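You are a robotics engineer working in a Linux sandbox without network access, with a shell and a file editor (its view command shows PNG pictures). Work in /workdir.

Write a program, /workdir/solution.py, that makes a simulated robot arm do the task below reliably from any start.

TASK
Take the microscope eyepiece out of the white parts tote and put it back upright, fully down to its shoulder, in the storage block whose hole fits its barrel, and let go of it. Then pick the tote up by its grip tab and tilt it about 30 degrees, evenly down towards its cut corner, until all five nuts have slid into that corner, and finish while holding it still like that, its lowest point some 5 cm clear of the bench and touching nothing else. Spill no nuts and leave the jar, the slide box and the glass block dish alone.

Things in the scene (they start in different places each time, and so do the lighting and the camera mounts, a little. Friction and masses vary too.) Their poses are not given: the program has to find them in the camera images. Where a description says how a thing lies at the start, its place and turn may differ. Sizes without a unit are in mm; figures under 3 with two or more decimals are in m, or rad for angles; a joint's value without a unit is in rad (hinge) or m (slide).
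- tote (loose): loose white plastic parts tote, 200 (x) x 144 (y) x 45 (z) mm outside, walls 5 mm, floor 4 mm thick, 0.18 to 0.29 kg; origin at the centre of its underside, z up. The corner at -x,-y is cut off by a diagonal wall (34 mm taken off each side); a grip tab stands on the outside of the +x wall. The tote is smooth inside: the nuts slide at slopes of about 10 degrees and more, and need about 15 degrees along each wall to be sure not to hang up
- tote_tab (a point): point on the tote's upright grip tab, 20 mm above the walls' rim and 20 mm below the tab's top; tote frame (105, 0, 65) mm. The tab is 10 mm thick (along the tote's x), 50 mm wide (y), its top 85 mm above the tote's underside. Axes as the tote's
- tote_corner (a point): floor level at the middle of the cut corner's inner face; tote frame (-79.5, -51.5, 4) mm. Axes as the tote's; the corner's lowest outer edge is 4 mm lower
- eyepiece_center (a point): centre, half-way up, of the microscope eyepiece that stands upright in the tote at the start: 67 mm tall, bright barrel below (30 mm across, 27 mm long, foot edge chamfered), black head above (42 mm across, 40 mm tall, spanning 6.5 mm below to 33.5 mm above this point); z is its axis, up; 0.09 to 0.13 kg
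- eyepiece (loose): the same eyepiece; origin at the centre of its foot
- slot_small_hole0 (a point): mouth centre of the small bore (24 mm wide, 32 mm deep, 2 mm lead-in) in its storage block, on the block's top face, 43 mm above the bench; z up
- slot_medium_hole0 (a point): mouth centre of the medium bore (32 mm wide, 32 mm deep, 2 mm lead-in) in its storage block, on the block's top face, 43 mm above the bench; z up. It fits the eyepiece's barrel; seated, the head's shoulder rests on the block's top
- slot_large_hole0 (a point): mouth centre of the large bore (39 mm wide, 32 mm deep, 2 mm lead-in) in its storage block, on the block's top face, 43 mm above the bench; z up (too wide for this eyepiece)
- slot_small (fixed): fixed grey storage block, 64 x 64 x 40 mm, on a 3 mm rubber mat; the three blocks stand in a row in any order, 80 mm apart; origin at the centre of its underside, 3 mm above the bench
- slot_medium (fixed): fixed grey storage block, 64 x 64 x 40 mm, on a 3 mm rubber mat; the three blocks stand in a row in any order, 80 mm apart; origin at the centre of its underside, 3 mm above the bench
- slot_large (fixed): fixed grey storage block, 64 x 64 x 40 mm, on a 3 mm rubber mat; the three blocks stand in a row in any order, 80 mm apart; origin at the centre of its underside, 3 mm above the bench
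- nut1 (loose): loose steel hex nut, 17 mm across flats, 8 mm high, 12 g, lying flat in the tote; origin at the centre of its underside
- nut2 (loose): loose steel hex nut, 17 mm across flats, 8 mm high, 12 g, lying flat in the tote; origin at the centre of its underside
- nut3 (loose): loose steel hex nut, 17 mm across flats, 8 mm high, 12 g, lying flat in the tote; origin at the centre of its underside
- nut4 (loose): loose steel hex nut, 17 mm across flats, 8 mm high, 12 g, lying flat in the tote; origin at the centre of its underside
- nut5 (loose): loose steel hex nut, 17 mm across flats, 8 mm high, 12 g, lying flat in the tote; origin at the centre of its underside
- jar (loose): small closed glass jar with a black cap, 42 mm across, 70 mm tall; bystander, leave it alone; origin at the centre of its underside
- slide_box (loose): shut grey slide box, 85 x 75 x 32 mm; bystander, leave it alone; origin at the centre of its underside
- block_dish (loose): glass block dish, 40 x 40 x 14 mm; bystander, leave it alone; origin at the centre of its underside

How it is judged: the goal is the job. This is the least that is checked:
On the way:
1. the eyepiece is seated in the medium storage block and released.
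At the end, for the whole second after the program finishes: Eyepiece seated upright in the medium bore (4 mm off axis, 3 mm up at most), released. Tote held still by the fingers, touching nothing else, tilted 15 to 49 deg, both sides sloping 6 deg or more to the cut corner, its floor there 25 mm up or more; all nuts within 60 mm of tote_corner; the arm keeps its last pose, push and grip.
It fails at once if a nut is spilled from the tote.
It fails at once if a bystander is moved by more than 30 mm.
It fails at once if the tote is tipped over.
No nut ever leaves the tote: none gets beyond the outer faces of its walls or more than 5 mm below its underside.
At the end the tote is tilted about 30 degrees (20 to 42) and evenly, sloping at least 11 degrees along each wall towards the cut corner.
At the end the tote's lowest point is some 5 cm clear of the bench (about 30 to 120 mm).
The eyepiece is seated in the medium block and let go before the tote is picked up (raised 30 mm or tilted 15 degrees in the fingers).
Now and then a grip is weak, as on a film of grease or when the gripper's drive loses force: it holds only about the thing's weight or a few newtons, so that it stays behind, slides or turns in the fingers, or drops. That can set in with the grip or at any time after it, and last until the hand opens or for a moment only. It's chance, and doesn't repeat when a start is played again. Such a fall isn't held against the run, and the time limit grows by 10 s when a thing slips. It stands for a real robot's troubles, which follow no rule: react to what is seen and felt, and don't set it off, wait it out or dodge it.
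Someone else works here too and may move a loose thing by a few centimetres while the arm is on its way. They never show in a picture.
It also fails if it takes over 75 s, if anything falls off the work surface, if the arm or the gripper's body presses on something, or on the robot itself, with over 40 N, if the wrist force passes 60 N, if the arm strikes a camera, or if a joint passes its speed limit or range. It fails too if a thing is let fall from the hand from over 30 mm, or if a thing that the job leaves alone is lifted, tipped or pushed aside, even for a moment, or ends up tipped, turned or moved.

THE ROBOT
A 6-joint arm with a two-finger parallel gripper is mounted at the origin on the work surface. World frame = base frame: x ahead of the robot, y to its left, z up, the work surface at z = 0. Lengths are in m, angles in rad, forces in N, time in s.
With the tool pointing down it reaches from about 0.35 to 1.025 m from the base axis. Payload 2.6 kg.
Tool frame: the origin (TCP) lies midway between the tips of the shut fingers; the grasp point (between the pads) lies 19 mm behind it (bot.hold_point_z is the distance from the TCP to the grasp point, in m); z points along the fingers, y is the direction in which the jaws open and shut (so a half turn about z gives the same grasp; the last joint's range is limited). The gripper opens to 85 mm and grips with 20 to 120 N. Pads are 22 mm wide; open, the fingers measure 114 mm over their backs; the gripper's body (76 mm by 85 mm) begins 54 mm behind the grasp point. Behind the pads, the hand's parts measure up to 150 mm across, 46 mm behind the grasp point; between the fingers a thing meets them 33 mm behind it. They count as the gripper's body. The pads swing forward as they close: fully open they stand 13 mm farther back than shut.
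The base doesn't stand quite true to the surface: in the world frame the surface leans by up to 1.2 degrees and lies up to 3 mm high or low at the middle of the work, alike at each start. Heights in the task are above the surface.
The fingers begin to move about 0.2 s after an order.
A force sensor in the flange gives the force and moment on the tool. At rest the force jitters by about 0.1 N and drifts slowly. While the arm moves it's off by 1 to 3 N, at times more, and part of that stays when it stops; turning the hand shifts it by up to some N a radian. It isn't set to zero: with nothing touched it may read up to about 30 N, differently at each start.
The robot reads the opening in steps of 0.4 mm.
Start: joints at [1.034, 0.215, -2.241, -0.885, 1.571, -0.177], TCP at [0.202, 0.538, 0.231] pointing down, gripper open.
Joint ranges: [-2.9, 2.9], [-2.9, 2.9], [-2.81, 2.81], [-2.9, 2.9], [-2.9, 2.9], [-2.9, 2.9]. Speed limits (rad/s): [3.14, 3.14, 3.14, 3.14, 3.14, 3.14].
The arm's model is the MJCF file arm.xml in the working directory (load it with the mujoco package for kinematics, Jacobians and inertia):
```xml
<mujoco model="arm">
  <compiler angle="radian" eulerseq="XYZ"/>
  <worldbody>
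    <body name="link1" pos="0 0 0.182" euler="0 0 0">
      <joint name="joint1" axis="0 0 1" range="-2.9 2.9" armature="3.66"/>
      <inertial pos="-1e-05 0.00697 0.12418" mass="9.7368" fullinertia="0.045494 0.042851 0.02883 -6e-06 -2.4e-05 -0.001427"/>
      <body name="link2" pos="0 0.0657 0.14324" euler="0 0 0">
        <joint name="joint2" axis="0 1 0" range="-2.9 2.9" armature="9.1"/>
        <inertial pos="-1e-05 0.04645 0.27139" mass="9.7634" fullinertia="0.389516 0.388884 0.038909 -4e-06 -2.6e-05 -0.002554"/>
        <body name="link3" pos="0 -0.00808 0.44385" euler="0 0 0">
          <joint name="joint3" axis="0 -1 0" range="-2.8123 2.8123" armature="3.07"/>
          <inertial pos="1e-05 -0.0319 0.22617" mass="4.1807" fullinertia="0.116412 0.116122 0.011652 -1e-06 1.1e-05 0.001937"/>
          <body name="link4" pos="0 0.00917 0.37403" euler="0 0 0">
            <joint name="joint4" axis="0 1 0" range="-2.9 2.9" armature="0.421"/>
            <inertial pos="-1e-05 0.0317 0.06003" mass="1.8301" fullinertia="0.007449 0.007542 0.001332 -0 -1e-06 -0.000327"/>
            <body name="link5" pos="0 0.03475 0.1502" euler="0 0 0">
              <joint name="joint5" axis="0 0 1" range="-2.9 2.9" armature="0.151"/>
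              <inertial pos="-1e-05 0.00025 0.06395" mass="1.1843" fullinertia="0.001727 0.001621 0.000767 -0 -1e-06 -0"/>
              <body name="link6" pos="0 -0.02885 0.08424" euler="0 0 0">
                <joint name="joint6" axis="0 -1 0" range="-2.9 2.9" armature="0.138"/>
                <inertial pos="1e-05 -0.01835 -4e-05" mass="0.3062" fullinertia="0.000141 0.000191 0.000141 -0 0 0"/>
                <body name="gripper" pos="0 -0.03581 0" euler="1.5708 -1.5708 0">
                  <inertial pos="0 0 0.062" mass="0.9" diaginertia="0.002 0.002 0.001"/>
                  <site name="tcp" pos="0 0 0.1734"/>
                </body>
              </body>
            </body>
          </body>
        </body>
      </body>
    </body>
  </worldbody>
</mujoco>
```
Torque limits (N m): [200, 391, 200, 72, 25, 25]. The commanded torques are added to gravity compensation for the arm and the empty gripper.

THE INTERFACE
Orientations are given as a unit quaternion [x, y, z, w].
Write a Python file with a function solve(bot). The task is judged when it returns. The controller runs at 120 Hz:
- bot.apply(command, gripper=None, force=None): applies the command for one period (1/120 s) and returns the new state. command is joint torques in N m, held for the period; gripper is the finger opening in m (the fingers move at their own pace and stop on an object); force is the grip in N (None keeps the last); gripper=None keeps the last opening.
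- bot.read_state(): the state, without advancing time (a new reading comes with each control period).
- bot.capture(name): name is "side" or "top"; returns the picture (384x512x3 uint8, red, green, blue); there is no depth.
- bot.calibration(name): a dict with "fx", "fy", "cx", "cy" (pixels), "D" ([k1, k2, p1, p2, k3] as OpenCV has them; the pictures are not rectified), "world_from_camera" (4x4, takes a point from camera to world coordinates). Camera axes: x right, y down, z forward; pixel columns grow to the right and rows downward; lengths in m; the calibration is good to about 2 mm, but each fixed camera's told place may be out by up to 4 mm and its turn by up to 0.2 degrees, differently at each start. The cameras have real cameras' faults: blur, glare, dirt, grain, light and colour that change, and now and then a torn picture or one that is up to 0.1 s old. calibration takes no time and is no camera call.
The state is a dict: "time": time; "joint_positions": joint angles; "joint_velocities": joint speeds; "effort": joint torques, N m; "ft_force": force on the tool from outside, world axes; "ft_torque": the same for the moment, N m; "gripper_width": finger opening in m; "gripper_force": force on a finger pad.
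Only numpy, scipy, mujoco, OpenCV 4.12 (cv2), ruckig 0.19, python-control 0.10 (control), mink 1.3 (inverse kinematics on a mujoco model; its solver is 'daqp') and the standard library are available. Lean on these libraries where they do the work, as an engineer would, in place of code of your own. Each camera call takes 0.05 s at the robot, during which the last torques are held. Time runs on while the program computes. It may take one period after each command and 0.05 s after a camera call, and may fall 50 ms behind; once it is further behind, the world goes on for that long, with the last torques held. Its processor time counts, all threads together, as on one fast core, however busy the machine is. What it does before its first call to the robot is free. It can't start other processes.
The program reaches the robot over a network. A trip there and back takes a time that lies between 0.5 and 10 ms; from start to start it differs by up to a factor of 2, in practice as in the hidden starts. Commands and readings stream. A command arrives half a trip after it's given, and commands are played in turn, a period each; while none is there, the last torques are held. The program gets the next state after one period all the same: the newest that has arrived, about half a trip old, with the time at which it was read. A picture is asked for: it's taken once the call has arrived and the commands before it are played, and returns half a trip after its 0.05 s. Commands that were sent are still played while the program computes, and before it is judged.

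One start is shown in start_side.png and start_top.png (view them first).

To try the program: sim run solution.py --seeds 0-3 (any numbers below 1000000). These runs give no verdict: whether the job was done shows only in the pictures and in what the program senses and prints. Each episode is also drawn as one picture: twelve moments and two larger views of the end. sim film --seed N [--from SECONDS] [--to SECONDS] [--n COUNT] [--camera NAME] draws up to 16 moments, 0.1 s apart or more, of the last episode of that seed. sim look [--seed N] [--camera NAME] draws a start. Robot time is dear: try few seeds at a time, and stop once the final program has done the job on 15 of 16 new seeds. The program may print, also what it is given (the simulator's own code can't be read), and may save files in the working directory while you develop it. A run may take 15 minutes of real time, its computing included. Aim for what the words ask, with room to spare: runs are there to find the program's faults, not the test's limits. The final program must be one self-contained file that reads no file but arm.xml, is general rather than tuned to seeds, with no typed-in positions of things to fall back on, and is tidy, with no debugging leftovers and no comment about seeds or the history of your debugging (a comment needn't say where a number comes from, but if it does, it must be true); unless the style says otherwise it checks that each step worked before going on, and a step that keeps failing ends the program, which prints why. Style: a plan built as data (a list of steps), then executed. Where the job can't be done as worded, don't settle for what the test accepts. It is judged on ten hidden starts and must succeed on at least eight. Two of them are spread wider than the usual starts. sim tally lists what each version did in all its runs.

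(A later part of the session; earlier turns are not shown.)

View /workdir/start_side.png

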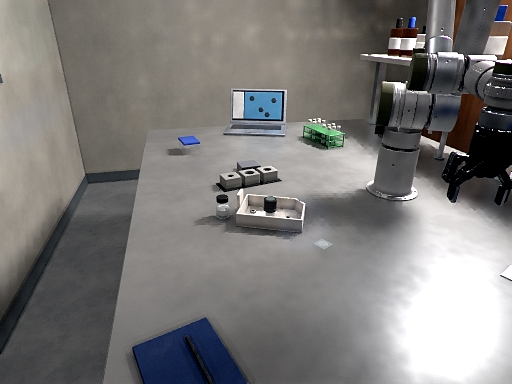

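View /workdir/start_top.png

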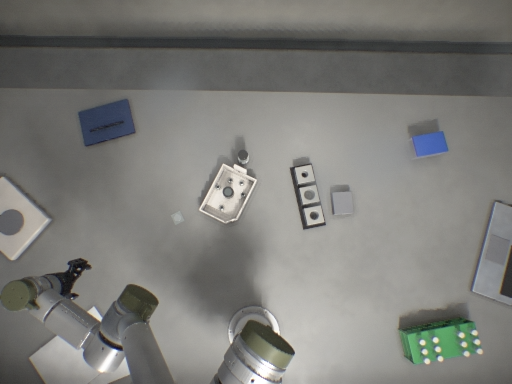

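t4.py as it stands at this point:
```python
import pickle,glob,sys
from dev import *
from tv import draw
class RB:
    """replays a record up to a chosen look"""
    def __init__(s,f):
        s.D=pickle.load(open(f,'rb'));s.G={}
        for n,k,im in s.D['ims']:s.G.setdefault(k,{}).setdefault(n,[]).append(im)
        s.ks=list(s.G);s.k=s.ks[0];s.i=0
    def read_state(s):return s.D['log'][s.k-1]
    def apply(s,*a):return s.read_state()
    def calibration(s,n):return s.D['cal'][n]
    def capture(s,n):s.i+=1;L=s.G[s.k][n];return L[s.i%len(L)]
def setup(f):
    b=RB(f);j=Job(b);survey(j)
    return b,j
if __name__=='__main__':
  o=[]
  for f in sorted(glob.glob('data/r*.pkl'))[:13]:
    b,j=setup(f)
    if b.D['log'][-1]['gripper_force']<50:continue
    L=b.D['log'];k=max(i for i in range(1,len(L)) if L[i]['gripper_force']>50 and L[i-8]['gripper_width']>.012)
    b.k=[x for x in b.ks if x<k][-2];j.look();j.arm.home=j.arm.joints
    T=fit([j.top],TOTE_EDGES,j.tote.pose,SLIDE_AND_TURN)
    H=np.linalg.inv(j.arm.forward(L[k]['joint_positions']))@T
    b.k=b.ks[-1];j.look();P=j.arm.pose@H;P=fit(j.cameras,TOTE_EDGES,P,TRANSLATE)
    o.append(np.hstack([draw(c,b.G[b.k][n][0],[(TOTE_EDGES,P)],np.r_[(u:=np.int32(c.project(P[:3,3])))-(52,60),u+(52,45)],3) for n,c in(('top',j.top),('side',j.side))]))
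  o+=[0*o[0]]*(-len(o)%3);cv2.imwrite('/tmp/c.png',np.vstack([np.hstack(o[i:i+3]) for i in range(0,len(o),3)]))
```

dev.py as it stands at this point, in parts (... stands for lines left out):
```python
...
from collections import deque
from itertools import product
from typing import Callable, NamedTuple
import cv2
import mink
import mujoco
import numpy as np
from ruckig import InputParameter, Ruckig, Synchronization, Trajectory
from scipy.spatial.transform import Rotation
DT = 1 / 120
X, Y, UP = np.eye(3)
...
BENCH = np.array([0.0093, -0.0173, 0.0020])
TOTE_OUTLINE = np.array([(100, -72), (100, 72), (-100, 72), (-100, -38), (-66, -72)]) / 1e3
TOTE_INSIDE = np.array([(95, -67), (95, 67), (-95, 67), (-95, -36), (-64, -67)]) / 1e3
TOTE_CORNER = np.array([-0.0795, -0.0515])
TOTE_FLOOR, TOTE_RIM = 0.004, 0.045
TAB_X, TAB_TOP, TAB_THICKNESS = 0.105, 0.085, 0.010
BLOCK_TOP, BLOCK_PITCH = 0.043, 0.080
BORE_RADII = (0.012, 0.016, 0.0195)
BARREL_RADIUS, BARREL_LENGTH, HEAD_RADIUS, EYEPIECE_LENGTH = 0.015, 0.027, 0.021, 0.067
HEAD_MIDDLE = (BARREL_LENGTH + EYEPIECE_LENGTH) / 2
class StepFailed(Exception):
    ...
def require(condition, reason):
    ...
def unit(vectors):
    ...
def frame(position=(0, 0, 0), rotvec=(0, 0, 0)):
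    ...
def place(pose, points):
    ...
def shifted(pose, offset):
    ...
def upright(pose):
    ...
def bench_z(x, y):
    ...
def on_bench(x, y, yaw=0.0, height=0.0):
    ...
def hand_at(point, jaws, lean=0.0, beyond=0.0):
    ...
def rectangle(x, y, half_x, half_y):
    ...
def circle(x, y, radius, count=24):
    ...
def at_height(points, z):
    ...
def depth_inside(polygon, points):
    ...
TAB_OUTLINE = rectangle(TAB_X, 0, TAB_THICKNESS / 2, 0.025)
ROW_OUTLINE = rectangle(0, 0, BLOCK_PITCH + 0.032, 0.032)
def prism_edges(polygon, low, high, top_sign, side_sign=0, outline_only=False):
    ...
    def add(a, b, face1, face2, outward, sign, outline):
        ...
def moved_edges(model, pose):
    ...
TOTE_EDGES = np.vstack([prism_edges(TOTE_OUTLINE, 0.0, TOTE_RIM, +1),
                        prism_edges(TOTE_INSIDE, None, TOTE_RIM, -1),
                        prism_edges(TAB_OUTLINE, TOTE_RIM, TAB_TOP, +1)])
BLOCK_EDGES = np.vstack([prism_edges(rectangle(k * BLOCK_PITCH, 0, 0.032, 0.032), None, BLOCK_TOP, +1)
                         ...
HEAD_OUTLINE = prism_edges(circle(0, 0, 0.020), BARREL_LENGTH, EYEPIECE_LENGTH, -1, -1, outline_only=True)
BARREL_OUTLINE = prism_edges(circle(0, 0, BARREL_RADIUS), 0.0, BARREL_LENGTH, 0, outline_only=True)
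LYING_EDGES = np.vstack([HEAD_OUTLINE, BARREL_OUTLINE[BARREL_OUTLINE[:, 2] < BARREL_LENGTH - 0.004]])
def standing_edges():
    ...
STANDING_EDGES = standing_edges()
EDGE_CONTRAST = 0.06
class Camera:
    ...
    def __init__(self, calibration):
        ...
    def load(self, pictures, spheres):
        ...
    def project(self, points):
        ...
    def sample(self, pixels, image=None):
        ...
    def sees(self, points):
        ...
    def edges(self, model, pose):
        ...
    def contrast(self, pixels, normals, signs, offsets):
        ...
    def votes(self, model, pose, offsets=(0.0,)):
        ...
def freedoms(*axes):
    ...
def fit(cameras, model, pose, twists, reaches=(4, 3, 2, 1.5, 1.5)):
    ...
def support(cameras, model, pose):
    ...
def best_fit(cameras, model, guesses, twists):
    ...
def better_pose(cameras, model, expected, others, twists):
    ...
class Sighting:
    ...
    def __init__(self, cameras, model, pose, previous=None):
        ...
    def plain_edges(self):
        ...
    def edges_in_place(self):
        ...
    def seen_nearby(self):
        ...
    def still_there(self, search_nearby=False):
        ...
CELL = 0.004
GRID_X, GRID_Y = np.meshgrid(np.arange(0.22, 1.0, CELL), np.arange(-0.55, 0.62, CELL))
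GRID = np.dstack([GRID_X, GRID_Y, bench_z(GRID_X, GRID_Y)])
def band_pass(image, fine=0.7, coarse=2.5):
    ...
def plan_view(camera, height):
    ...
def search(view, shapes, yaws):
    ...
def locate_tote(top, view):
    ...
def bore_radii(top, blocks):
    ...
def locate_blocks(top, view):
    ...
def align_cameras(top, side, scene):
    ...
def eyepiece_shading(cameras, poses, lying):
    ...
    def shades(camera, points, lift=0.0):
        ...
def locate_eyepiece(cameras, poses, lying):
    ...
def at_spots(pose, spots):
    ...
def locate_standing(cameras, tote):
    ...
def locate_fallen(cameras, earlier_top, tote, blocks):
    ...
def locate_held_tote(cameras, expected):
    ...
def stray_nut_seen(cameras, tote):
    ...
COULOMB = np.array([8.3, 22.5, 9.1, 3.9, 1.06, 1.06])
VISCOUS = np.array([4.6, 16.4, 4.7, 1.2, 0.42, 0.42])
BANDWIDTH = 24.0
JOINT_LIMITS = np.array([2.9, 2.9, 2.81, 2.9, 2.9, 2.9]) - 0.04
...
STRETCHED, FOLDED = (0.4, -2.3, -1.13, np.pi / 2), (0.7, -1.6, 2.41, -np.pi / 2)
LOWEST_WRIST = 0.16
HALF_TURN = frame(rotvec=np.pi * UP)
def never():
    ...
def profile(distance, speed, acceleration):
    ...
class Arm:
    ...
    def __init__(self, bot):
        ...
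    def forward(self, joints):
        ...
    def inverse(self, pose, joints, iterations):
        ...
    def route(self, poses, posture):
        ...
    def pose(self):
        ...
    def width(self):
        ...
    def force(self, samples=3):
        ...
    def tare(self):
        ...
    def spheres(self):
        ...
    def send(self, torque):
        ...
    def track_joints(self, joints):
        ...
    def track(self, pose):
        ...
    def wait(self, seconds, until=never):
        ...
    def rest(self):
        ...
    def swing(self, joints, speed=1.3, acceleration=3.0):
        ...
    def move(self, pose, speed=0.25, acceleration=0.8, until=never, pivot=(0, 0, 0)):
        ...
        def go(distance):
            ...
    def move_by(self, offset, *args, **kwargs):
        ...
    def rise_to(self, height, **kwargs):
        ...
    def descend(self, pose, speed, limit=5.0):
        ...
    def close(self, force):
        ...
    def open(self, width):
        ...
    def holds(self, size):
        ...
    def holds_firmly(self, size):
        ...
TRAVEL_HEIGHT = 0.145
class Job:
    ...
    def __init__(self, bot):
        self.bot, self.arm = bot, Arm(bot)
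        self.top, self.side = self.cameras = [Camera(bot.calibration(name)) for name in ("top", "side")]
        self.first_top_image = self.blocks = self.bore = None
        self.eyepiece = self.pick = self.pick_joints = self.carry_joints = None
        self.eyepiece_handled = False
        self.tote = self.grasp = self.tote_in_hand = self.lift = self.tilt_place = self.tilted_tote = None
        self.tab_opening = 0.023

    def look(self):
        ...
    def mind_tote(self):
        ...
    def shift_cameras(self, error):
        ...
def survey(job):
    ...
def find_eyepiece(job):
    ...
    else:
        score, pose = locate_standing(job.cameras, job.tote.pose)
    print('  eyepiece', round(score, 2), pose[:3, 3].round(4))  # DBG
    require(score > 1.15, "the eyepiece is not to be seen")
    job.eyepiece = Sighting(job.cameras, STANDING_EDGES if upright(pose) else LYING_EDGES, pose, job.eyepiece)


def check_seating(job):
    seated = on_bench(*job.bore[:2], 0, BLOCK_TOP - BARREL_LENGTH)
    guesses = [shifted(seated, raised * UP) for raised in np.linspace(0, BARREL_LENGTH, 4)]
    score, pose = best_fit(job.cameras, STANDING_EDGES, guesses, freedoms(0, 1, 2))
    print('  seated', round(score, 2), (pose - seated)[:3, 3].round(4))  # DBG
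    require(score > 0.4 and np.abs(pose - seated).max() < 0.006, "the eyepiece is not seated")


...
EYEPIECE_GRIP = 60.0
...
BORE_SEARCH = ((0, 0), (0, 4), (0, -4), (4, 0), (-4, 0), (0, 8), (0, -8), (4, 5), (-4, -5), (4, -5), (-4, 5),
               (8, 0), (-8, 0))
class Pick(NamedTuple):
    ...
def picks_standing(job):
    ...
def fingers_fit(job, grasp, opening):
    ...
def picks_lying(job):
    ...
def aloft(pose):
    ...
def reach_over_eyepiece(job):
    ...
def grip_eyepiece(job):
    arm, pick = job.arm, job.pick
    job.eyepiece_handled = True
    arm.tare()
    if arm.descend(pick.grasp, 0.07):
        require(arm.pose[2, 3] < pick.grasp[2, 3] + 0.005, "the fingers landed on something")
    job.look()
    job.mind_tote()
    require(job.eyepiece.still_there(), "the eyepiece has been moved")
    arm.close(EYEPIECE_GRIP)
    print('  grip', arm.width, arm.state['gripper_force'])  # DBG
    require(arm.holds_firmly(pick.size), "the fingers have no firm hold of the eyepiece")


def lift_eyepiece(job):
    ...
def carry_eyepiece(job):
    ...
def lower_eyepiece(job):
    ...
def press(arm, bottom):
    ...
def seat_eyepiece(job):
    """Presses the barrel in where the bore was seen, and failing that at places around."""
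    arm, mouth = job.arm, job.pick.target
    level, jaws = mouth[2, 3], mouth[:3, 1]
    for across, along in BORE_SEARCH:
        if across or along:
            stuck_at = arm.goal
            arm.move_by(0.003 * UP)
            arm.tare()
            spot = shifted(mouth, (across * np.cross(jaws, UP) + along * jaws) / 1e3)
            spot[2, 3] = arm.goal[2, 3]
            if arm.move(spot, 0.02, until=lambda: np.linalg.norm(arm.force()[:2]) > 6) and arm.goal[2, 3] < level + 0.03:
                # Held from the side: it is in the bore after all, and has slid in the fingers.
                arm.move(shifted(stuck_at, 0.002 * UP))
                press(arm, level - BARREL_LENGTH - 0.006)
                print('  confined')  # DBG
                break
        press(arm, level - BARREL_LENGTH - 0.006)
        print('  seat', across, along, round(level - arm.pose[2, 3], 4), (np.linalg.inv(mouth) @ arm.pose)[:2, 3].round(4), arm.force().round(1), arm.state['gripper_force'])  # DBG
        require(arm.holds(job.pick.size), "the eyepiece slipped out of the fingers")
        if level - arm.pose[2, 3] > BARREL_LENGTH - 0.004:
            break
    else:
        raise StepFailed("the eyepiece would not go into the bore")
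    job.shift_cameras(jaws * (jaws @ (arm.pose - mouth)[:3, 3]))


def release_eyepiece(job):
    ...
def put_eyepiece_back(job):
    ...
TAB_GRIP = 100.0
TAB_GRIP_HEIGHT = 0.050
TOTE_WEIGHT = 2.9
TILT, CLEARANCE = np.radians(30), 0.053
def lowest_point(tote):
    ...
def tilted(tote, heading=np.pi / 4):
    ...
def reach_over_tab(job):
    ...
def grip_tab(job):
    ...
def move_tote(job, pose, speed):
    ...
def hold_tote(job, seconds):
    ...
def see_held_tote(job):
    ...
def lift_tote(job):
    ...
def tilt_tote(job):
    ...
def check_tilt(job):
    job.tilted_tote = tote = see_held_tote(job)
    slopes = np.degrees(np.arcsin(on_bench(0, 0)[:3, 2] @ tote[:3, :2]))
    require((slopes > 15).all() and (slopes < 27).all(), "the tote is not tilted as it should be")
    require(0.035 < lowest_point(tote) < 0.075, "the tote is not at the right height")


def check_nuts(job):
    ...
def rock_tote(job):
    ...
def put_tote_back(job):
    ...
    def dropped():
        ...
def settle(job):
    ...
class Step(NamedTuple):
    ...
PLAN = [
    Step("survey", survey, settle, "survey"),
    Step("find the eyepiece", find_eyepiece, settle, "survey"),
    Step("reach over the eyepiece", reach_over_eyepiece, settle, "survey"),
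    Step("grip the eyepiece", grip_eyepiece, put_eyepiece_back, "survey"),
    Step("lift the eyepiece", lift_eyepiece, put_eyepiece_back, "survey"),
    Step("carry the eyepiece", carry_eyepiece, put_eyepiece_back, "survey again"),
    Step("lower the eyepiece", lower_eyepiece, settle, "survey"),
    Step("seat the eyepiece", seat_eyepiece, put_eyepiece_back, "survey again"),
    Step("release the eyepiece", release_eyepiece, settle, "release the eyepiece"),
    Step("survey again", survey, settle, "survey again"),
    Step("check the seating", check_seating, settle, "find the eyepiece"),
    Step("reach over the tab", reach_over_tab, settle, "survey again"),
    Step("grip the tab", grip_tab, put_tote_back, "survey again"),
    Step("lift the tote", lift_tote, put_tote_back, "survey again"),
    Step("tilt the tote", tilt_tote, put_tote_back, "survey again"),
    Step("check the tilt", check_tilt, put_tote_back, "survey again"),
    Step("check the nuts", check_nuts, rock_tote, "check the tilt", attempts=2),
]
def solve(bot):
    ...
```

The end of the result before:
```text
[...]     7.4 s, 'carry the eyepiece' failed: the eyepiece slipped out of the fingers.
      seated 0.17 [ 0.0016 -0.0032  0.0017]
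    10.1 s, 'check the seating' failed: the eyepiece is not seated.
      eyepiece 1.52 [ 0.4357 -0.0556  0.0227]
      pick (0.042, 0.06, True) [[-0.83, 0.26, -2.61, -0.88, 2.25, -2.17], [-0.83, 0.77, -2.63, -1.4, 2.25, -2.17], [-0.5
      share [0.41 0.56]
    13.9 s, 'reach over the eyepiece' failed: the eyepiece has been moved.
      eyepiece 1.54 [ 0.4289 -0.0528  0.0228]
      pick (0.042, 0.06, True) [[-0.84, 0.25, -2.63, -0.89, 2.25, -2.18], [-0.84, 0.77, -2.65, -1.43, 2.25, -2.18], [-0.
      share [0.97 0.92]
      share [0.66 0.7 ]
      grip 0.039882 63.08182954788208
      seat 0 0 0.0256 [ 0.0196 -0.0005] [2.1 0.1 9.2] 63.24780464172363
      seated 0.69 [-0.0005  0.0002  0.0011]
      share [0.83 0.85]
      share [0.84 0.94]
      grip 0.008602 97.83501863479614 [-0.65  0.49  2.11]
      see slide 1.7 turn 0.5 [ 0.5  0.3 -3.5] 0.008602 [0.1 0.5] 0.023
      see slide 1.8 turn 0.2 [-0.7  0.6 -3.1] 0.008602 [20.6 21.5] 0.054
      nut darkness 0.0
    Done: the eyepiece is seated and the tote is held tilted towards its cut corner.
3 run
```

```bash
cd /workdir; cp $(ls -t pics/film_*_24.png | head -1) /tmp/f.png; cat > t13.py <<'E'
from t4 import *
import io,contextlib,os
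from multiprocessing import Pool
cv2.setNumThreads(1)
def run(f):
  R=[]
  with contextlib.redirect_stdout(io.StringIO()):
    b,j=setup(f)
    for n,k in enumerate(b.ks):
        l=b.D['log'][k-1]
        if np.abs(l['joint_positions']-j.arm.home).max()>.008:continue
        b.k=k;j.arm.rest();j.arm.joints=j.arm.home;survey(j)
        seated = on_bench(*j.bore[:2], 0, BLOCK_TOP - BARREL_LENGTH)
        s,p=best_fit(j.cameras,STANDING_EDGES,[shifted(seated,r*UP) for r in np.linspace(0,.027,4)],freedoms(0,1,2))
        head=place(seated,np.vstack([at_height(circle(0,0,.010,6),z) for z in(.045,.052)]));vis=j.side.sees(head)
        R.append((round(s,2),round(float(np.median(j.side.sample(j.side.project(head[None])))),2),round(eyepiece_shading(j.cameras,p[None],False)[0],2),np.abs(p-seated).max().round(4),int(vis.sum()),f[5:-4],round(l['time'])))
  return R
if __name__=='__main__':
    with Pool(4) as P:R=sorted(sum(P.map(run,glob.glob('data/r*.pkl')),[]))
    for r in R:
        if .27<r[0]<.76:print(*r)
    print('low',min(r[1] for r in R if r[0]<=.27),max(r[2] for r in R if r[0]<=.27),'high',max(r[1] for r in R if r[0]>=.76),min(r[2] for r in R if r[0]>=.76))
E
OMP_NUM_THREADS=1 OPENBLAS_NUM_THREADS=1 python t13.py
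```

View /tmp/f.png

```text
0.28 0.98 0.65 0.0036 12 r8278289808 0
0.28 1.07 0.4 0.0032 12 r876914699 17
0.28 1.08 0.42 0.0033 12 r876914699 30
0.28 1.16 0.62 0.0037 12 r9563376354 0
0.31 1.09 0.76 0.0054 12 r9985124672 0
0.31 1.09 0.78 0.0053 12 r9985124672 40
0.31 1.09 0.78 0.0054 12 r9985124672 27
0.31 1.09 0.78 0.0054 12 r9985124672 52
0.31 1.09 0.79 0.0052 12 r9985124672 12
0.32 0.72 0.47 0.0215 12 r8320609481 0
0.32 0.77 0.48 0.0222 12 r9497607988 0
0.32 0.96 0.61 0.0037 12 r8278079084 0
0.33 0.52 0.36 0.0209 12 r8038346529 0
0.33 0.55 0.33 0.0206 12 r9730200475 0
0.33 0.63 0.63 0.0052 12 r1068782225 0
0.33 0.63 0.63 0.0052 12 r876589240 0
0.33 0.65 0.61 0.0054 12 r876589240 23
0.34 0.53 0.37 0.0207 12 r9730200475 9
0.34 0.65 0.62 0.0053 12 r876589240 8
0.34 0.67 0.58 0.0054 12 r876589240 15
0.35 1.06 0.06 0.0254 12 r8214912194 0
0.36 0.56 0.7 0.0036 12 r9562781117 0
0.36 1.06 0.04 0.0258 12 r9828258057 0
0.36 1.06 0.04 0.0258 12 r9920722827 0
0.4 0.54 -0.04 0.0186 12 r9588896248 0
0.41 0.5 0.58 0.0056 12 r1068782225 12
0.43 0.36 1.14 0.0049 12 r950090068 0
0.55 0.49 0.44 0.0027 12 r9562781117 14
0.69 0.05 1.51 0.0011 12 r1068763687 34
0.69 0.08 1.07 0.0013 12 r8320609481 15
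0.69 0.09 1.09 0.0014 12 r8320609481 15
0.7 0.01 1.24 0.0013 12 r8320609481 13
0.7 0.02 1.23 0.0008 12 r8038758042 14
0.7 0.08 1.11 0.0014 12 r9497607988 13
0.71 0.18 0.98 0.0006 12 r9828258057 14
0.71 0.19 0.98 0.0006 12 r9920722827 14
0.71 0.2 0.98 0.0007 12 r9828258057 25
0.72 0.19 0.98 0.0006 12 r8214912194 14
0.73 0.08 1.19 0.0016 12 r8289016398 16
0.74 0.04 1.26 0.0007 12 r8289016398 15
0.74 0.06 1.2 0.0019 12 r9497608980 14
0.74 0.09 1.17 0.0014 12 r8289016398 13
low 0.36 0.71 high 0.18 1.16
```

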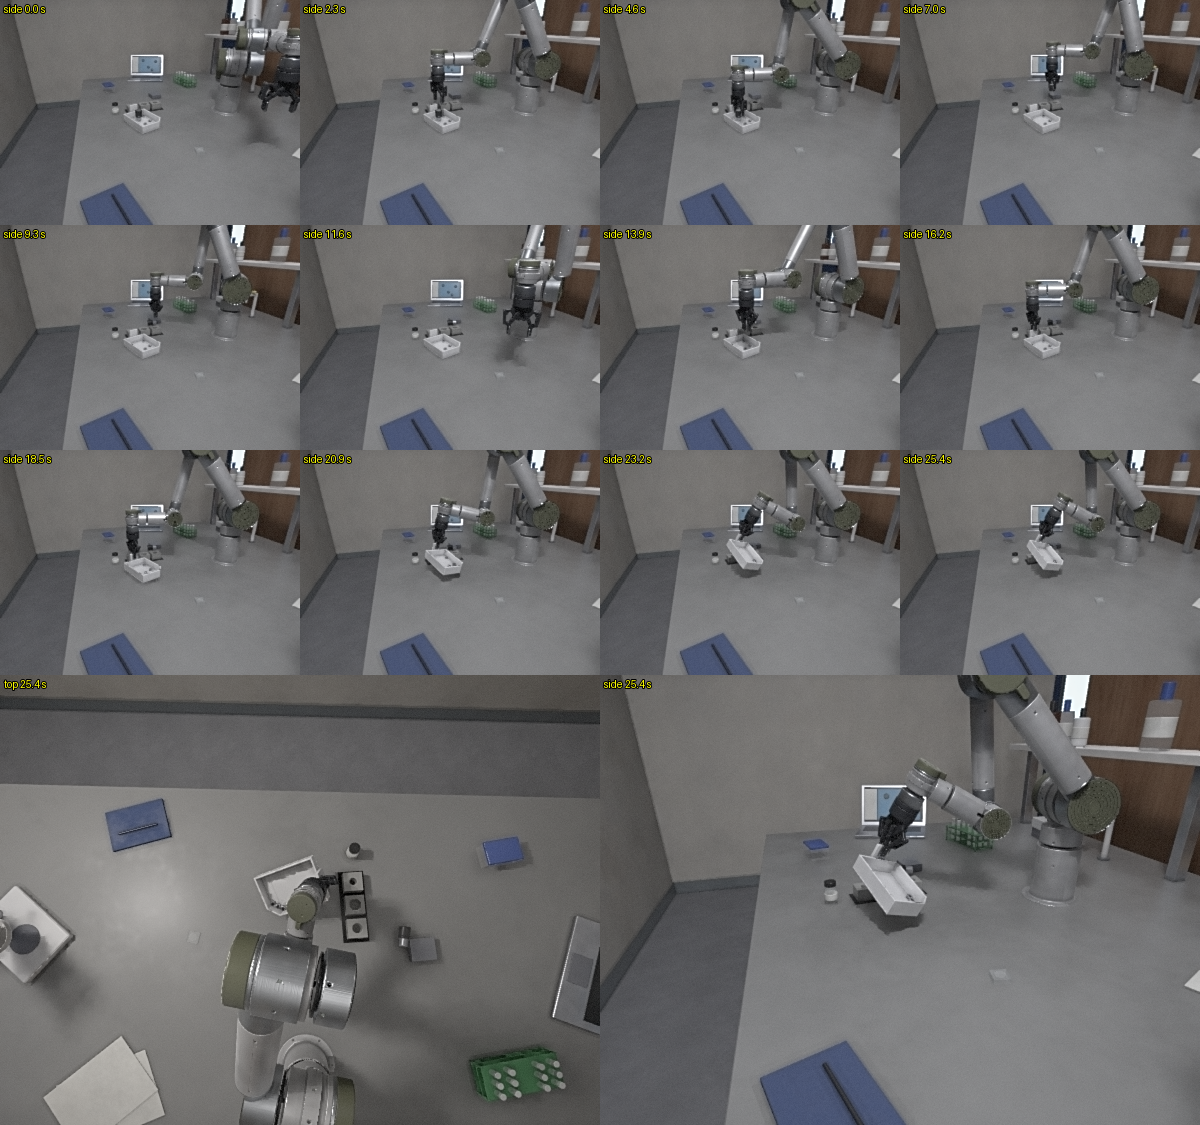

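```bash
cd /workdir; python - <<'E'
s=open('dev.py').read()
s=s.replace('''def check_seating(job):
''','''def check_seating(job):
    """An empty bore looks a little like the head, so the pictures must be plainer if no seating was felt."""
''')
s=s.replace('''    require(score > 0.4 and np.abs(pose - seated).max() < 0.006, "the eyepiece is not seated")''','''    require(score > (0.45 if job.seating_felt else 0.6) and np.abs(pose - seated).max() < 0.006,
            "the eyepiece is not seated")''')
s=s.replace("        self.eyepiece_handled = False\n","        self.eyepiece_handled = self.seating_felt = False\n")
s=s.replace("    job.eyepiece_handled = True\n","    job.eyepiece_handled, job.seating_felt = True, False\n")
s=s.replace("    job.shift_cameras(jaws * (jaws @ (arm.pose - mouth)[:3, 3]))\n","    job.seating_felt = True\n    job.shift_cameras(jaws * (jaws @ (arm.pose - mouth)[:3, 3]))\n")
s=s.replace('''    require((slopes > 15).all()''','''    print(f"The tote slopes by {slopes[0]:.0f} and {slopes[1]:.0f} degrees, {lowest_point(tote) * 1e3:.0f} mm clear of the bench.")
    require((slopes > 15).all()''')
open('dev.py','w').write(s)
E
grep -v '# DBG' dev.py > solution.py; awk 'length>120{print FILENAME": "FNR": "length}' solution.py; wc -l solution.py; sed -n '225,420p' solution.py
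```

```bash
cd /workdir; sed -n '610,1010p' solution.py
```

```text
solution.py: 211: 121
solution.py: 251: 121
solution.py: 412: 138
solution.py: 916: 121
solution.py: 1045: 131
1136 solution.py
        if seen := self.edges(model, pose):
            shown, pixels, normals, signs = seen
            strength = self.contrast(pixels, normals, signs, offsets).max(1) / EDGE_CONTRAST
            votes[shown] = np.where(signs == 0, np.tanh(strength / 2) ** 2, np.tanh(strength))
        return votes


def freedoms(*axes):
    """Unit twists in a thing's own frame: 0 to 2 slide along x, y, z; 3 to 5 turn about them."""
    return np.eye(6)[list(axes)]


def fit(cameras, model, pose, twists, reaches=(4, 3, 2, 1.5, 1.5)):
    """Pulls the model's edges onto the pictures' edges, looking `reaches` pixels to either side in turn."""
    for reach in reaches:
        offsets = np.arange(-reach, reach + 0.01, 0.25)
        rows, misses = [np.diag(np.abs(twists) @ [100, 100, 100, 10, 10, 10])], [np.zeros(len(twists))]
        for camera in cameras:
            if seen := camera.edges(model, pose):
                shown, pixels, normals, signs = seen
                strength = camera.contrast(pixels, normals, signs, offsets)
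                best = (strength * np.exp(-0.5 * (offsets / reach) ** 2)).argmax(1)
                trust = np.tanh(strength[np.arange(len(best)), best].clip(0) / (2 * EDGE_CONTRAST))
                weight = np.sqrt(trust * np.where(signs == 0, 0.3, 1)) / (1 + (2 * offsets[best] / reach) ** 2)
                points = model[shown, :3]
                nudged = points + 1e-4 * (twists[:, None, :3] + np.cross(twists[:, None, 3:], points))
                rows.append(((camera.project(place(pose, nudged)) - pixels) * normals).sum(2).T / 1e-4 * weight[:, None])
                misses.append(offsets[best] * weight)
        twist = np.linalg.lstsq(np.vstack(rows), np.concatenate(misses), rcond=None)[0] @ twists
        pose = pose @ frame(twist[:3], twist[3:])
    return pose


def support(cameras, model, pose):
    """How well the pictures show the model at this pose: about 1 for all edges, 0 for none."""
    return np.nanmean(np.concatenate([np.zeros(3), *(camera.votes(model, pose) for camera in cameras)]))


def best_fit(cameras, model, guesses, twists):
    poses = [fit(cameras, model, guess, twists) for guess in guesses]
    return max(((support(cameras, model, pose), pose) for pose in poses), key=lambda pair: pair[0])


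def better_pose(cameras, model, expected, others, twists):
    """A pose, fitted from one of the others, that explains the pictures clearly better than any near
    the expected one; None if there is none."""
    score, pose = best_fit(cameras, model, [expected], twists)
    sparse = model[::max(1, len(model) // 90)]
    others = sorted(others, key=lambda other: -support(cameras, sparse, other))[:4]
    other_score, other = best_fit(cameras, model, others, twists)
    total, other_total = (np.nansum([camera.votes(model, p) for camera in cameras]) for p in (pose, other))
    return other if other_score > score + 0.06 and other_total > 1.2 * total else None


class Sighting:
    """A thing's pose with the edges that showed, so that a later look can tell whether it has moved.
    If the previous sighting seemed to have moved and yet this clear view agrees with it, looks past
    the arm are misleading for this thing, and they are not heeded again."""

    def __init__(self, cameras, model, pose, previous=None):
        self.cameras, self.model, self.pose = cameras, model, pose
        self.seen = self.plain_edges()
        self.doubted = self.settled = (previous is not None and previous.doubted
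                                       and np.abs(pose - previous.pose)[:3].max(0) @ (0.05, 0.05, 0, 1) < 0.007)

    def plain_edges(self):
        votes = np.array([camera.votes(self.model, self.pose, (-0.4, 0, 0.4)) for camera in self.cameras])
        return np.where(self.model[:, 15] == 0, np.nan, (2 * votes - 1).clip(0))

    def edges_in_place(self):
        """Whether most of the edges seen before, and not hidden now, still show, along x as along y."""
        now = self.plain_edges()
        before = np.where(np.isnan(now), 0, np.nan_to_num(self.seen))
        facing = moved_edges(self.model, self.pose)[:, 12:14] ** 2
        share = ((before * np.nan_to_num(now)).sum(0) @ facing + 1) / (before.sum(0) @ facing + 1)
        return share.min() > 0.55

    def seen_nearby(self):
        nearby = [shifted(self.pose, (x, y, 0)) for x, y in product(np.linspace(-0.045, 0.045, 11), repeat=2)]
        pose = better_pose(self.cameras, self.model, self.pose, nearby, np.c_[self.pose[:2, :3], np.zeros((2, 3))])
        return pose is not None and np.linalg.norm((pose - self.pose)[:2, 3]) > 0.012

    def still_there(self, search_nearby=False):
        if self.settled:
            return True
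        self.doubted = not self.edges_in_place() or (search_nearby and self.seen_nearby())
        return not self.doubted


# ---------------------------------------------------------------- finding things

CELL = 0.004
GRID_X, GRID_Y = np.meshgrid(np.arange(0.22, 1.0, CELL), np.arange(-0.55, 0.62, CELL))
GRID = np.dstack([GRID_X, GRID_Y, bench_z(GRID_X, GRID_Y)])


def band_pass(image, fine=0.7, coarse=2.5):
    return cv2.GaussianBlur(image, (0, 0), fine) - cv2.GaussianBlur(image, (0, 0), coarse)


def plan_view(camera, height):
    """The picture redrawn on the grid at this height above the bench, as local contrast."""
    return np.tanh(band_pass(camera.sample(camera.project(GRID + height * UP))) / 0.06)


def search(view, shapes, yaws):
    """The two best places (x, y, yaw) in a plan view for a drawing made of (polygon, shade) pairs."""
    half = int(max(np.linalg.norm(polygon, axis=1).max() for polygon, _ in shapes) / CELL) + 4
    found = []
    for yaw in yaws:
        drawing = np.full((2 * half + 1, 2 * half + 1), 128, np.uint8)
        for polygon, shade in shapes:
            cells = polygon @ frame(rotvec=yaw * UP)[:2, :2].T / CELL + half
            cv2.fillPoly(drawing, [np.int32(cells * 16)], 128 + 127 * shade, cv2.LINE_AA, 4)
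        match = cv2.matchTemplate(view, band_pass(drawing.astype(np.float32)), cv2.TM_CCORR)
        _, peak, _, (column, row) = cv2.minMaxLoc(match)
        found.append((peak, *GRID[row + half, column + half, :2], yaw))
    return [entry[1:] for entry in sorted(found, reverse=True)[:2]]


def locate_tote(top, view):
    drawing = [(TOTE_OUTLINE, 1.0), (TOTE_INSIDE * 0.96, 0.4), (TAB_OUTLINE, 1.0)]
    guesses = [on_bench(x, y, yaw + flip)
               for x, y, yaw in search(view, drawing, np.radians(range(0, 360, 5))) for flip in (0, np.pi)]
    score, tote = best_fit([top], TOTE_EDGES, guesses, freedoms(0, 1, 5))
    require(score > 0.22, "the tote is not to be seen")
    return tote


def bore_radii(top, blocks):
    """Each bore's radius: where the picture brightens fastest on the way out from its centre."""
    radii = np.arange(0.007, 0.027, 0.00025)
    rings = np.array([at_height(circle(0, 0, radius, 32), BLOCK_TOP) for radius in radii])
    found = []
    for k in (-1, 0, 1):
        rise = np.gradient(top.sample(top.project(place(blocks, rings + k * BLOCK_PITCH * X))).mean(1))
        rise = (rise - 0.5 * rise.max()).clip(0)
        found.append(rise @ radii / max(rise.sum(), 1e-9))
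    return np.array(found)


def locate_blocks(top, view):
    """The row's pose, its edge model with the bores in their order, and the medium bore's mouth in it."""
    drawing = [(rectangle(0, 0, 0.122, 0.042), -1.0)]
    for x in (-BLOCK_PITCH, 0, BLOCK_PITCH):
        drawing += [(rectangle(x, 0, 0.030, 0.030), 0.6), (circle(x, 0, 0.014), -0.5)]
    guesses = [on_bench(*found) for found in search(view, drawing, np.radians(range(-90, 90, 5)))]
    score, blocks = best_fit([top], BLOCK_EDGES, guesses, freedoms(0, 1, 5))
    require(score > 0.6, "the storage blocks are not to be seen")
    for _ in range(2):
        centres = (np.argsort(bore_radii(top, blocks)) - 1) * BLOCK_PITCH
        bores = np.vstack([prism_edges(circle(x, 0, radius + 0.0005), None, BLOCK_TOP, -1)
                           for x, radius in zip(centres, BORE_RADII)])
        model = np.vstack([BLOCK_EDGES, bores])
        blocks = fit([top], bores, blocks, freedoms(0, 1, 5), (2, 1.5, 1.5))
        blocks = fit([top], model, blocks, freedoms(0, 1, 5), (1, 1))
    require(np.diff(np.sort(bore_radii(top, blocks))).min() > 0.0015, "the bores' sizes cannot be told apart")
    return blocks, model, np.array([centres[1], 0, BLOCK_TOP])


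def align_cameras(top, side, scene):
    """Shifts the side camera until it agrees with the top one on the scene's edges, then moves
    both by half of their disagreement across the side view. Returns that common shift."""
    right, down = side.pose[:3, 0], side.pose[:3, 1]
    guesses = [frame(0.005 * (i * right + j * down)) for i, j in ((0, 0), *product((1, -1), (1, -1)))]
    error = best_fit([side], scene, guesses, np.c_[[right, down], np.zeros((2, 3))])[1][:3, 3]
    common = 0.5 * (error @ right) * right * (1, 1, 0)
    top.pose[:3, 3] += common
    side.pose[:3, 3] += common - error
    return common


def eyepiece_shading(cameras, poses, lying):
    """For each pose, how well the pictures show a black head and, lying down, a bright barrel beside it."""
    top, side = cameras

    def shades(camera, points, lift=0.0):
        return camera.sample(camera.project(np.einsum("nij,kj->nki", poses[:, :3, :3], points)
                                            + poses[:, None, :3, 3] + lift * UP))

    head = np.vstack([at_height(circle(0, 0, 0.012, 4), z) for z in (0.035, 0.054)])
    black = (1 - shades(side, head, 0.008 * lying) / 0.6).clip(0).mean(1)
    inside = shades(top, head).mean(1)
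    beside = shades(top, at_height(circle(0, 0, 0.030, 4 if lying else 8), HEAD_MIDDLE))
    score = black + np.tanh(4 * (beside - inside[:, None])).mean(1) * (0.5 if lying else 1.2)
    if not lying:
        return score
    left, gleam, right = shades(top, list(product([0], (-0.012, 0, 0.012), (0.006, 0.013, 0.020))), 0.01).reshape(-1, 3, 3).swapaxes(0, 1)
    return (score + np.tanh(3 * (gleam.mean(1) - inside)) / 2
            + np.tanh(8 * np.median(gleam - np.maximum(left, right), axis=1)) * 0.7)


def locate_eyepiece(cameras, poses, lying):
    """The best of the given poses after refinement, with its score."""
    poses, chosen = np.array(poses), []
    shading = eyepiece_shading(cameras, poses, lying)
```

```text
        weight, centre = self.load
        centre = place(self.pose, centre)
        inertia, jacobian = np.zeros((6, 6)), np.zeros((3, 6))
        mujoco.mj_forward(self.model, self.data)
        mujoco.mj_fullM(self.model, self.data, inertia)
        mujoco.mj_jac(self.model, self.data, jacobian, None, centre, self.model.nbody - 1)
        self.load_torque = weight * jacobian[2]
        self.integral = (self.integral + 3 * BANDWIDTH ** 2 * DT * inertia @ error).clip(-0.4 * COULOMB, 0.4 * COULOMB)
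        friction = 0.85 * COULOMB * np.tanh((velocity + 6 * error) / 0.005) + VISCOUS * velocity
        self.joints, self.velocity = joints, velocity
        self.send(inertia @ (acceleration + BANDWIDTH ** 2 * error + 1.5 * BANDWIDTH * lag)
                  + friction + self.integral + self.load_torque)

    def track(self, pose):
        self.goal = pose
        self.track_joints(self.inverse(pose, self.joints, 2).clip(-JOINT_LIMITS - 0.02, JOINT_LIMITS + 0.02))

    def wait(self, seconds, until=never):
        for _ in range(round(seconds / DT)):
            self.track_joints(self.joints)
            if until():
                return True
        return False

    def rest(self):
        """Comes to a stand and leaves a torque under which the joints' friction holds the arm still."""
        self.wait(0.12)
        self.wait(0.6, lambda: np.abs(self.state["joint_velocities"]).max() < 0.004)
        self.send(self.load_torque)

    def swing(self, joints, speed=1.3, acceleration=3.0):
        start = self.joints
        for offset in profile(joints - start, speed, acceleration):
            self.track_joints(start + offset)
        self.goal = self.forward(joints)

    def move(self, pose, speed=0.25, acceleration=0.8, until=never, pivot=(0, 0, 0)):
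        """Moves the pivot (tool frame) in a straight line. Brakes and returns True once `until` holds."""
        start, end = self.goal @ frame(pivot), pose @ frame(pivot)
        travel = end[:3, 3] - start[:3, 3]
        turn = Rotation.from_matrix(start[:3, :3].T @ end[:3, :3]).as_rotvec()
        length = max(np.linalg.norm(travel), 0.25 * np.linalg.norm(turn), 1e-6)

        def go(distance):
            share = min(distance / length, 1.0)
            self.track(frame(share * travel) @ start @ frame(rotvec=share * turn) @ frame(np.negative(pivot)))

        done = 0.0
        for (distance,) in profile([length], speed, acceleration):
            go(distance)
            stride, done = distance - done, distance
            if until():
                while (stride := stride - 2.0 * DT ** 2) > 0:
                    done += stride
                    go(done)
                return True
        return False

    def move_by(self, offset, *args, **kwargs):
        return self.move(shifted(self.goal, offset), *args, **kwargs)

    def rise_to(self, height, **kwargs):
        x, y, z = self.goal[:3, 3]
        return self.move_by(max(bench_z(x, y) + height - z, 0) * UP, **kwargs)

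    def descend(self, pose, speed, limit=5.0):
        """Moves to the pose unless something below is touched first; returns True if it was."""
        return self.move(pose, speed, until=lambda: self.force()[2] > limit)

    def close(self, force):
        self.opening, self.grip = 0.0, force
        self.wait(0.25)
        self.wait(1.2, lambda: self.state["gripper_force"] > 0.8 * force or self.width < 0.002)
        self.wait(0.1)

    def open(self, width):
        self.opening = width
        self.wait(1.2, lambda: abs(self.width - width) < 0.002)
        self.load = 0.0, np.zeros(3)

    def holds(self, size):
        return abs(self.width - size) < 0.004

    def holds_firmly(self, size):
        return self.holds(size) and self.state["gripper_force"] > 0.75 * self.grip


# ---------------------------------------------------------------- steps: looking

TRAVEL_HEIGHT = 0.145


class Job:
    """The robot and what is known about the scene."""

    def __init__(self, bot):
        self.bot, self.arm = bot, Arm(bot)
        self.top, self.side = self.cameras = [Camera(bot.calibration(name)) for name in ("top", "side")]
        self.first_top_image = self.blocks = self.bore = None
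        self.eyepiece = self.pick = self.pick_joints = self.carry_joints = None
        self.eyepiece_handled = self.seating_felt = False
        self.tote = self.grasp = self.tote_in_hand = self.lift = self.tilt_place = self.tilted_tote = None
        self.tab_opening = 0.023

    def look(self):
        self.arm.rest()
        pictures = [[self.bot.capture(name) for name in ("top", "side")] for _ in range(3)]
        for camera, series in zip(self.cameras, zip(*pictures)):
            camera.load(series, self.arm.spheres())

    def mind_tote(self):
        """Tells the cameras that the tote, standing where it was seen, hides what is behind it."""
        for camera in self.cameras:
            camera.tote = self.tote.pose

    def shift_cameras(self, error):
        self.bore, self.blocks = self.bore + error, shifted(self.blocks, error)
        for camera in self.cameras:
            camera.pose[:3, 3] += error


def survey(job):
    """From the arm's starting pose, where it hides nothing, finds the tote and, once, the blocks."""
    arm = job.arm
    if np.abs(arm.joints - arm.home).max() > 0.01:
        arm.rise_to(TRAVEL_HEIGHT)
        arm.swing(arm.home)
    job.look()
    view = plan_view(job.top, TOTE_RIM)
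    tote = locate_tote(job.top, view)
    if job.blocks is None:
        blocks, model, mouth = locate_blocks(job.top, view)
        shift = align_cameras(job.top, job.side, np.vstack([moved_edges(TOTE_EDGES, tote), moved_edges(model, blocks)]))
        tote, job.blocks = shifted(tote, shift), shifted(blocks, shift)
        job.bore, job.first_top_image = place(job.blocks, mouth), job.top.image
    job.tote = Sighting(job.cameras, TOTE_EDGES, tote, job.tote)
    job.mind_tote()


def find_eyepiece(job):
    if job.eyepiece_handled:
        score, pose = locate_fallen(job.cameras, job.first_top_image, job.tote.pose, job.blocks)
    else:
        score, pose = locate_standing(job.cameras, job.tote.pose)
    require(score > 1.15, "the eyepiece is not to be seen")
    job.eyepiece = Sighting(job.cameras, STANDING_EDGES if upright(pose) else LYING_EDGES, pose, job.eyepiece)


def check_seating(job):
    """An empty bore looks a little like the head, so the pictures must be plainer if no seating was felt."""
    seated = on_bench(*job.bore[:2], 0, BLOCK_TOP - BARREL_LENGTH)
    guesses = [shifted(seated, raised * UP) for raised in np.linspace(0, BARREL_LENGTH, 4)]
    score, pose = best_fit(job.cameras, STANDING_EDGES, guesses, freedoms(0, 1, 2))
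    require(score > (0.45 if job.seating_felt else 0.6) and np.abs(pose - seated).max() < 0.006,
            "the eyepiece is not seated")


# ---------------------------------------------------------------- steps: the eyepiece

EYEPIECE_GRIP = 60.0
# Places to try the bore at, in mm across and along the jaws. Closing the jaws centres the eyepiece
# along them, so the cameras' error remains in that direction; across them it cancels.
BORE_SEARCH = ((0, 0), (0, 4), (0, -4), (4, 0), (-4, 0), (0, 8), (0, -8), (4, 5), (-4, -5), (4, -5), (-4, 5),
               (8, 0), (-8, 0))


class Pick(NamedTuple):
    """One way to take the eyepiece: tool poses at the grasp and where its foot meets the bore's mouth,
    or, if it has only to be got clear of the tote's walls, where it is laid down."""
    grasp: np.ndarray
    target: np.ndarray
    size: float = 2 * HEAD_RADIUS
    opening: float = 0.066
    to_bore: bool = True


def picks_standing(job):
    """Jaws along the tote's x come first, because seating then shows the cameras' error across the
    tab. A hand that leans in towards the base gets nearer to it."""
    eyepiece = job.eyepiece.pose
    sideways = np.cross(UP, job.bore)
    for jaws, lean in ((job.tote.pose[:3, 0], 0.0), (sideways, 0.2), (sideways, 0.4)):
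        grasp = hand_at(place(eyepiece, 0.045 * UP), jaws, lean, 0.010)
        yield Pick(grasp, shifted(grasp, job.bore - eyepiece[:3, 3]))


def fingers_fit(job, grasp, opening):
    """Whether the open hand comes down on this grasp clear of the tote's walls and tab and of the blocks."""
    backs = opening / 2 + np.arange(0, 0.016, 0.005)
    fingers = product((-0.011, 0, 0.011), np.r_[backs, -backs], np.arange(-0.06, 0, 0.005))
    body = product((-0.038, 0.038), np.linspace(-0.04, 0.04, 5), np.arange(-0.17, -0.07, 0.005))
    points = place(grasp, [*fingers, *body])
    in_tote, in_row = place(np.linalg.inv(job.tote.pose), points), place(np.linalg.inv(job.blocks), points)
    wall = (np.abs(depth_inside(TOTE_OUTLINE, in_tote) - 0.0025) < 0.004) & (in_tote[:, 2] < TOTE_RIM + 0.002)
    tab = (depth_inside(TAB_OUTLINE, in_tote) > -0.002) & (in_tote[:, 2] < TAB_TOP)
    block = (depth_inside(ROW_OUTLINE, in_row) > -0.002) & (in_row[:, 2] < BLOCK_TOP)
    return not (wall | tab | block).any()


def picks_lying(job):
    """Taken by the head with the hand leaning 45 degrees over its top, the eyepiece can be stood upright.
    Where that does not fit, it is taken from straight above and laid in the middle of the tote first."""
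    eyepiece = job.eyepiece.pose
    jaws = np.cross(UP, eyepiece[:3, 2])
    grasp = hand_at(place(eyepiece, 0.043 * UP), jaws, np.pi / 4, 0.008)
    if fingers_fit(job, grasp, 0.060):
        outwards = np.arctan2(job.bore[1], job.bore[0])
        for turn in np.radians((0, -45, 45, -90, 90)):
            upright = frame(job.bore) @ frame(rotvec=(outwards + np.pi + turn) * UP)
            yield Pick(grasp, upright @ np.linalg.inv(eyepiece) @ grasp, opening=0.060)
    tote = job.tote.pose
    away_from_base = tote if tote[:3, 0] @ tote[:3, 3] > 0 else tote @ HALF_TURN
    laid = away_from_base @ frame((-0.066, 0, TOTE_FLOOR + HEAD_RADIUS), np.pi / 2 * Y)
    for along, size, slack in ((0.036, 2 * HEAD_RADIUS, 0.012), (0.026, 2 * HEAD_RADIUS, 0.010),
                               (0.013, 2 * BARREL_RADIUS, 0.012), (0.006, 2 * BARREL_RADIUS, 0.008)):
        grasp = hand_at(place(eyepiece, along * UP), jaws, 0.0, 0.011)
        if fingers_fit(job, grasp, size + slack):
            yield Pick(grasp, laid @ np.linalg.inv(eyepiece) @ grasp, size, size + slack, to_bore=False)


def aloft(pose):
    x, y, z = pose[:3, 3]
    return shifted(pose, max(bench_z(x, y) + TRAVEL_HEIGHT - z, 0.06) * UP)


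def reach_over_eyepiece(job):
    arm = job.arm
    standing = upright(job.eyepiece.pose)
    for posture, pick in product((STRETCHED, FOLDED), picks_standing(job) if standing else picks_lying(job)):
        poses = [shifted(pick.grasp, (0.08 if standing else 0.11) * UP), pick.grasp, aloft(pick.target), pick.target]
        if (route := arm.route(poses, posture)) is not None:
            break
    else:
        raise StepFailed("the fingers cannot get at the eyepiece")
    job.pick = pick._replace(grasp=arm.forward(route[1]), target=arm.forward(route[3]))
    job.pick_joints, job.carry_joints = route[0], route[2]
    arm.opening = pick.opening
    arm.swing(route[0])
    job.look()
    job.mind_tote()
    require(job.eyepiece.still_there(search_nearby=standing), "the eyepiece has been moved")


def grip_eyepiece(job):
    arm, pick = job.arm, job.pick
    job.eyepiece_handled, job.seating_felt = True, False
    arm.tare()
    if arm.descend(pick.grasp, 0.07):
        require(arm.pose[2, 3] < pick.grasp[2, 3] + 0.005, "the fingers landed on something")
    job.look()
    job.mind_tote()
    require(job.eyepiece.still_there(), "the eyepiece has been moved")
    arm.close(EYEPIECE_GRIP)
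    require(arm.holds_firmly(pick.size), "the fingers have no firm hold of the eyepiece")


def lift_eyepiece(job):
    arm = job.arm
    require(not arm.move(aloft(arm.goal), until=lambda: not arm.holds_firmly(job.pick.size)),
            "the grip on the eyepiece gave way")


def carry_eyepiece(job):
    """Goes on even if the grip weakens now, as the end of the way is the nearest place to put it."""
    arm = job.arm
    arm.swing(job.carry_joints, 1.2, 2.0)
    require(arm.holds(job.pick.size), "the eyepiece slipped out of the fingers")


def lower_eyepiece(job):
    """Lowers it to just above the bore, or lays it down if it was only to be got clear of the walls."""
    arm, pick = job.arm, job.pick
    arm.tare()
    arm.descend(shifted(pick.target, 0.028 * UP), 0.15, 8.0)
    arm.descend(shifted(pick.target, 0.004 * UP), 0.04)
    if not pick.to_bore:
        arm.descend(pick.target, 0.02, 3.0)
        arm.open(pick.opening)
    require(pick.to_bore, "the eyepiece now lies clear of the walls, but has yet to be stood up")


def press(arm, bottom):
    """Pushes down gently, giving way sideways, until something bears the push or `bottom` is reached."""
    velocity, borne = np.zeros(3), 0
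    for _ in range(round(4.0 / DT)):
        force = arm.force(2)
        wish = 0.0012 * (force - force.clip(-1.5, 1.5))
        wish[2] = np.interp(force[2], (2, 5, 8, 16, 30), (-0.022, -0.003, 0, 0, 0.004))
        velocity += np.where(np.abs(wish) < np.abs(velocity), 0.6, 0.15) * (wish.clip(-0.025, 0.025) - velocity)
        arm.track(shifted(arm.goal, velocity * DT))
        borne = borne + 1 if force[2] > 6 and np.linalg.norm(velocity[:2]) < 0.002 else max(borne - 2, 0)
        if borne > 0.25 / DT or arm.goal[2, 3] < bottom or arm.width < BARREL_RADIUS:
            return


def seat_eyepiece(job):
    """Presses the barrel in where the bore was seen, and failing that at places around."""
    arm, mouth = job.arm, job.pick.target
    level, jaws = mouth[2, 3], mouth[:3, 1]
    for across, along in BORE_SEARCH:
        if across or along:
            stuck_at = arm.goal
            arm.move_by(0.003 * UP)
            arm.tare()
            spot = shifted(mouth, (across * np.cross(jaws, UP) + along * jaws) / 1e3)
            spot[2, 3] = arm.goal[2, 3]
            if arm.move(spot, 0.02, until=lambda: np.linalg.norm(arm.force()[:2]) > 6) and arm.goal[2, 3] < level + 0.03:
                # Held from the side: it is in the bore after all, and has slid in the fingers.
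                arm.move(shifted(stuck_at, 0.002 * UP))
                press(arm, level - BARREL_LENGTH - 0.006)
                break
        press(arm, level - BARREL_LENGTH - 0.006)
        require(arm.holds(job.pick.size), "the eyepiece slipped out of the fingers")
        if level - arm.pose[2, 3] > BARREL_LENGTH - 0.004:
            break
    else:
        raise StepFailed("the eyepiece would not go into the bore")
    job.seating_felt = True
    job.shift_cameras(jaws * (jaws @ (arm.pose - mouth)[:3, 3]))


def release_eyepiece(job):
    job.arm.open(2 * HEAD_RADIUS + 0.012)
    require(job.arm.width > 2 * HEAD_RADIUS + 0.008, "the fingers did not open")


def put_eyepiece_back(job):
    """Returns whatever is still in the fingers to where it was taken from, and lets go."""
    arm, grasp = job.arm, job.pick.grasp
    if arm.width > BARREL_RADIUS and arm.opening == 0:
        if np.linalg.norm((arm.goal - grasp)[:2, 3]) > 0.01:
            arm.move(aloft(arm.goal))
            arm.swing(job.pick_joints, 1.2, 2.0)
        arm.descend(shifted(grasp, min(0.025, (arm.goal - grasp)[2, 3]) * UP), 0.15, 8.0)
        arm.descend(grasp, 0.04)
    elif arm.opening == 0:
        arm.rise_to(TRAVEL_HEIGHT)
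    arm.open(job.pick.opening)


# ---------------------------------------------------------------- steps: the tote

TAB_GRIP = 100.0
TAB_GRIP_HEIGHT = 0.050
TOTE_WEIGHT = 2.9
TILT, CLEARANCE = np.radians(30), 0.053


def lowest_point(tote):
    x, y, z = place(tote, at_height(TOTE_OUTLINE, 0.0)).T
    return (z - bench_z(x, y)).min()


def tilted(tote, heading=np.pi / 4):
    """The tote tilted down towards its cut corner and raised, about its own centre."""
    pose = tote @ frame(rotvec=TILT * np.array([np.sin(heading), -np.cos(heading), 0]))
    return shifted(pose, (CLEARANCE - lowest_point(pose)) * UP)


def reach_over_tab(job):
    """The tote is tilted over the place where it stands. Near the base that may take the folded wrist,
    and then the tote may have to be drawn in, clear above the blocks, for the wrist's range to suffice."""
    arm, tote = job.arm, job.tote.pose
    grasp = hand_at(place(tote, (TAB_X - 0.001, 0, TAB_GRIP_HEIGHT)), tote[:3, 0])
    inwards = unit((0.5 * unit((tote - job.blocks)[:3, 3]) - unit(tote[:3, 3])) * (1, 1, 0))
    for posture, drawn in ((STRETCHED, 0), (FOLDED, 0), (FOLDED, 0.06), (FOLDED, 0.12), (FOLDED, 0.18)):
        job.lift, job.tilt_place = 0.06 if drawn else 0.025, shifted(tote, drawn * inwards)
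        poses = [shifted(grasp, 0.075 * UP), grasp, shifted(grasp, job.lift * UP),
                 tilted(job.tilt_place) @ np.linalg.inv(tote) @ grasp]
        if (route := arm.route(poses, posture)) is not None:
            break
    else:
        raise StepFailed("the tab is out of reach")
    job.grasp = arm.forward(route[1])
    arm.opening = job.tab_opening
    arm.swing(route[0])
    job.look()
    require(job.tote.still_there(search_nearby=True), "the tote has been moved")


def grip_tab(job):
    """The fingers open only a little and pass close to the tab's outer face, to spare whatever stands by."""
    arm = job.arm
    arm.tare()
    if arm.descend(job.grasp, 0.05):
        if arm.pose[2, 3] > job.grasp[2, 3] + 0.008:
            job.tab_opening += 0.008
            raise StepFailed("the fingers landed on the tab")
        arm.move_by(0.004 * UP)
    job.look()
    require(job.tote.still_there(), "the tote has been moved")
    arm.move_by(0.001 * job.tote.pose[:3, 0])
    arm.tare()
    arm.close(TAB_GRIP)
    job.grasp, job.tote_in_hand = arm.goal, np.linalg.inv(arm.goal) @ job.tote.pose
    require(arm.holds_firmly(TAB_THICKNESS), "the fingers have no firm hold of the tab")


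def move_tote(job, pose, speed):
    arm = job.arm
    require(not arm.move(pose @ np.linalg.inv(job.tote_in_hand), speed, 0.25, pivot=job.tote_in_hand[:3, 3],
```

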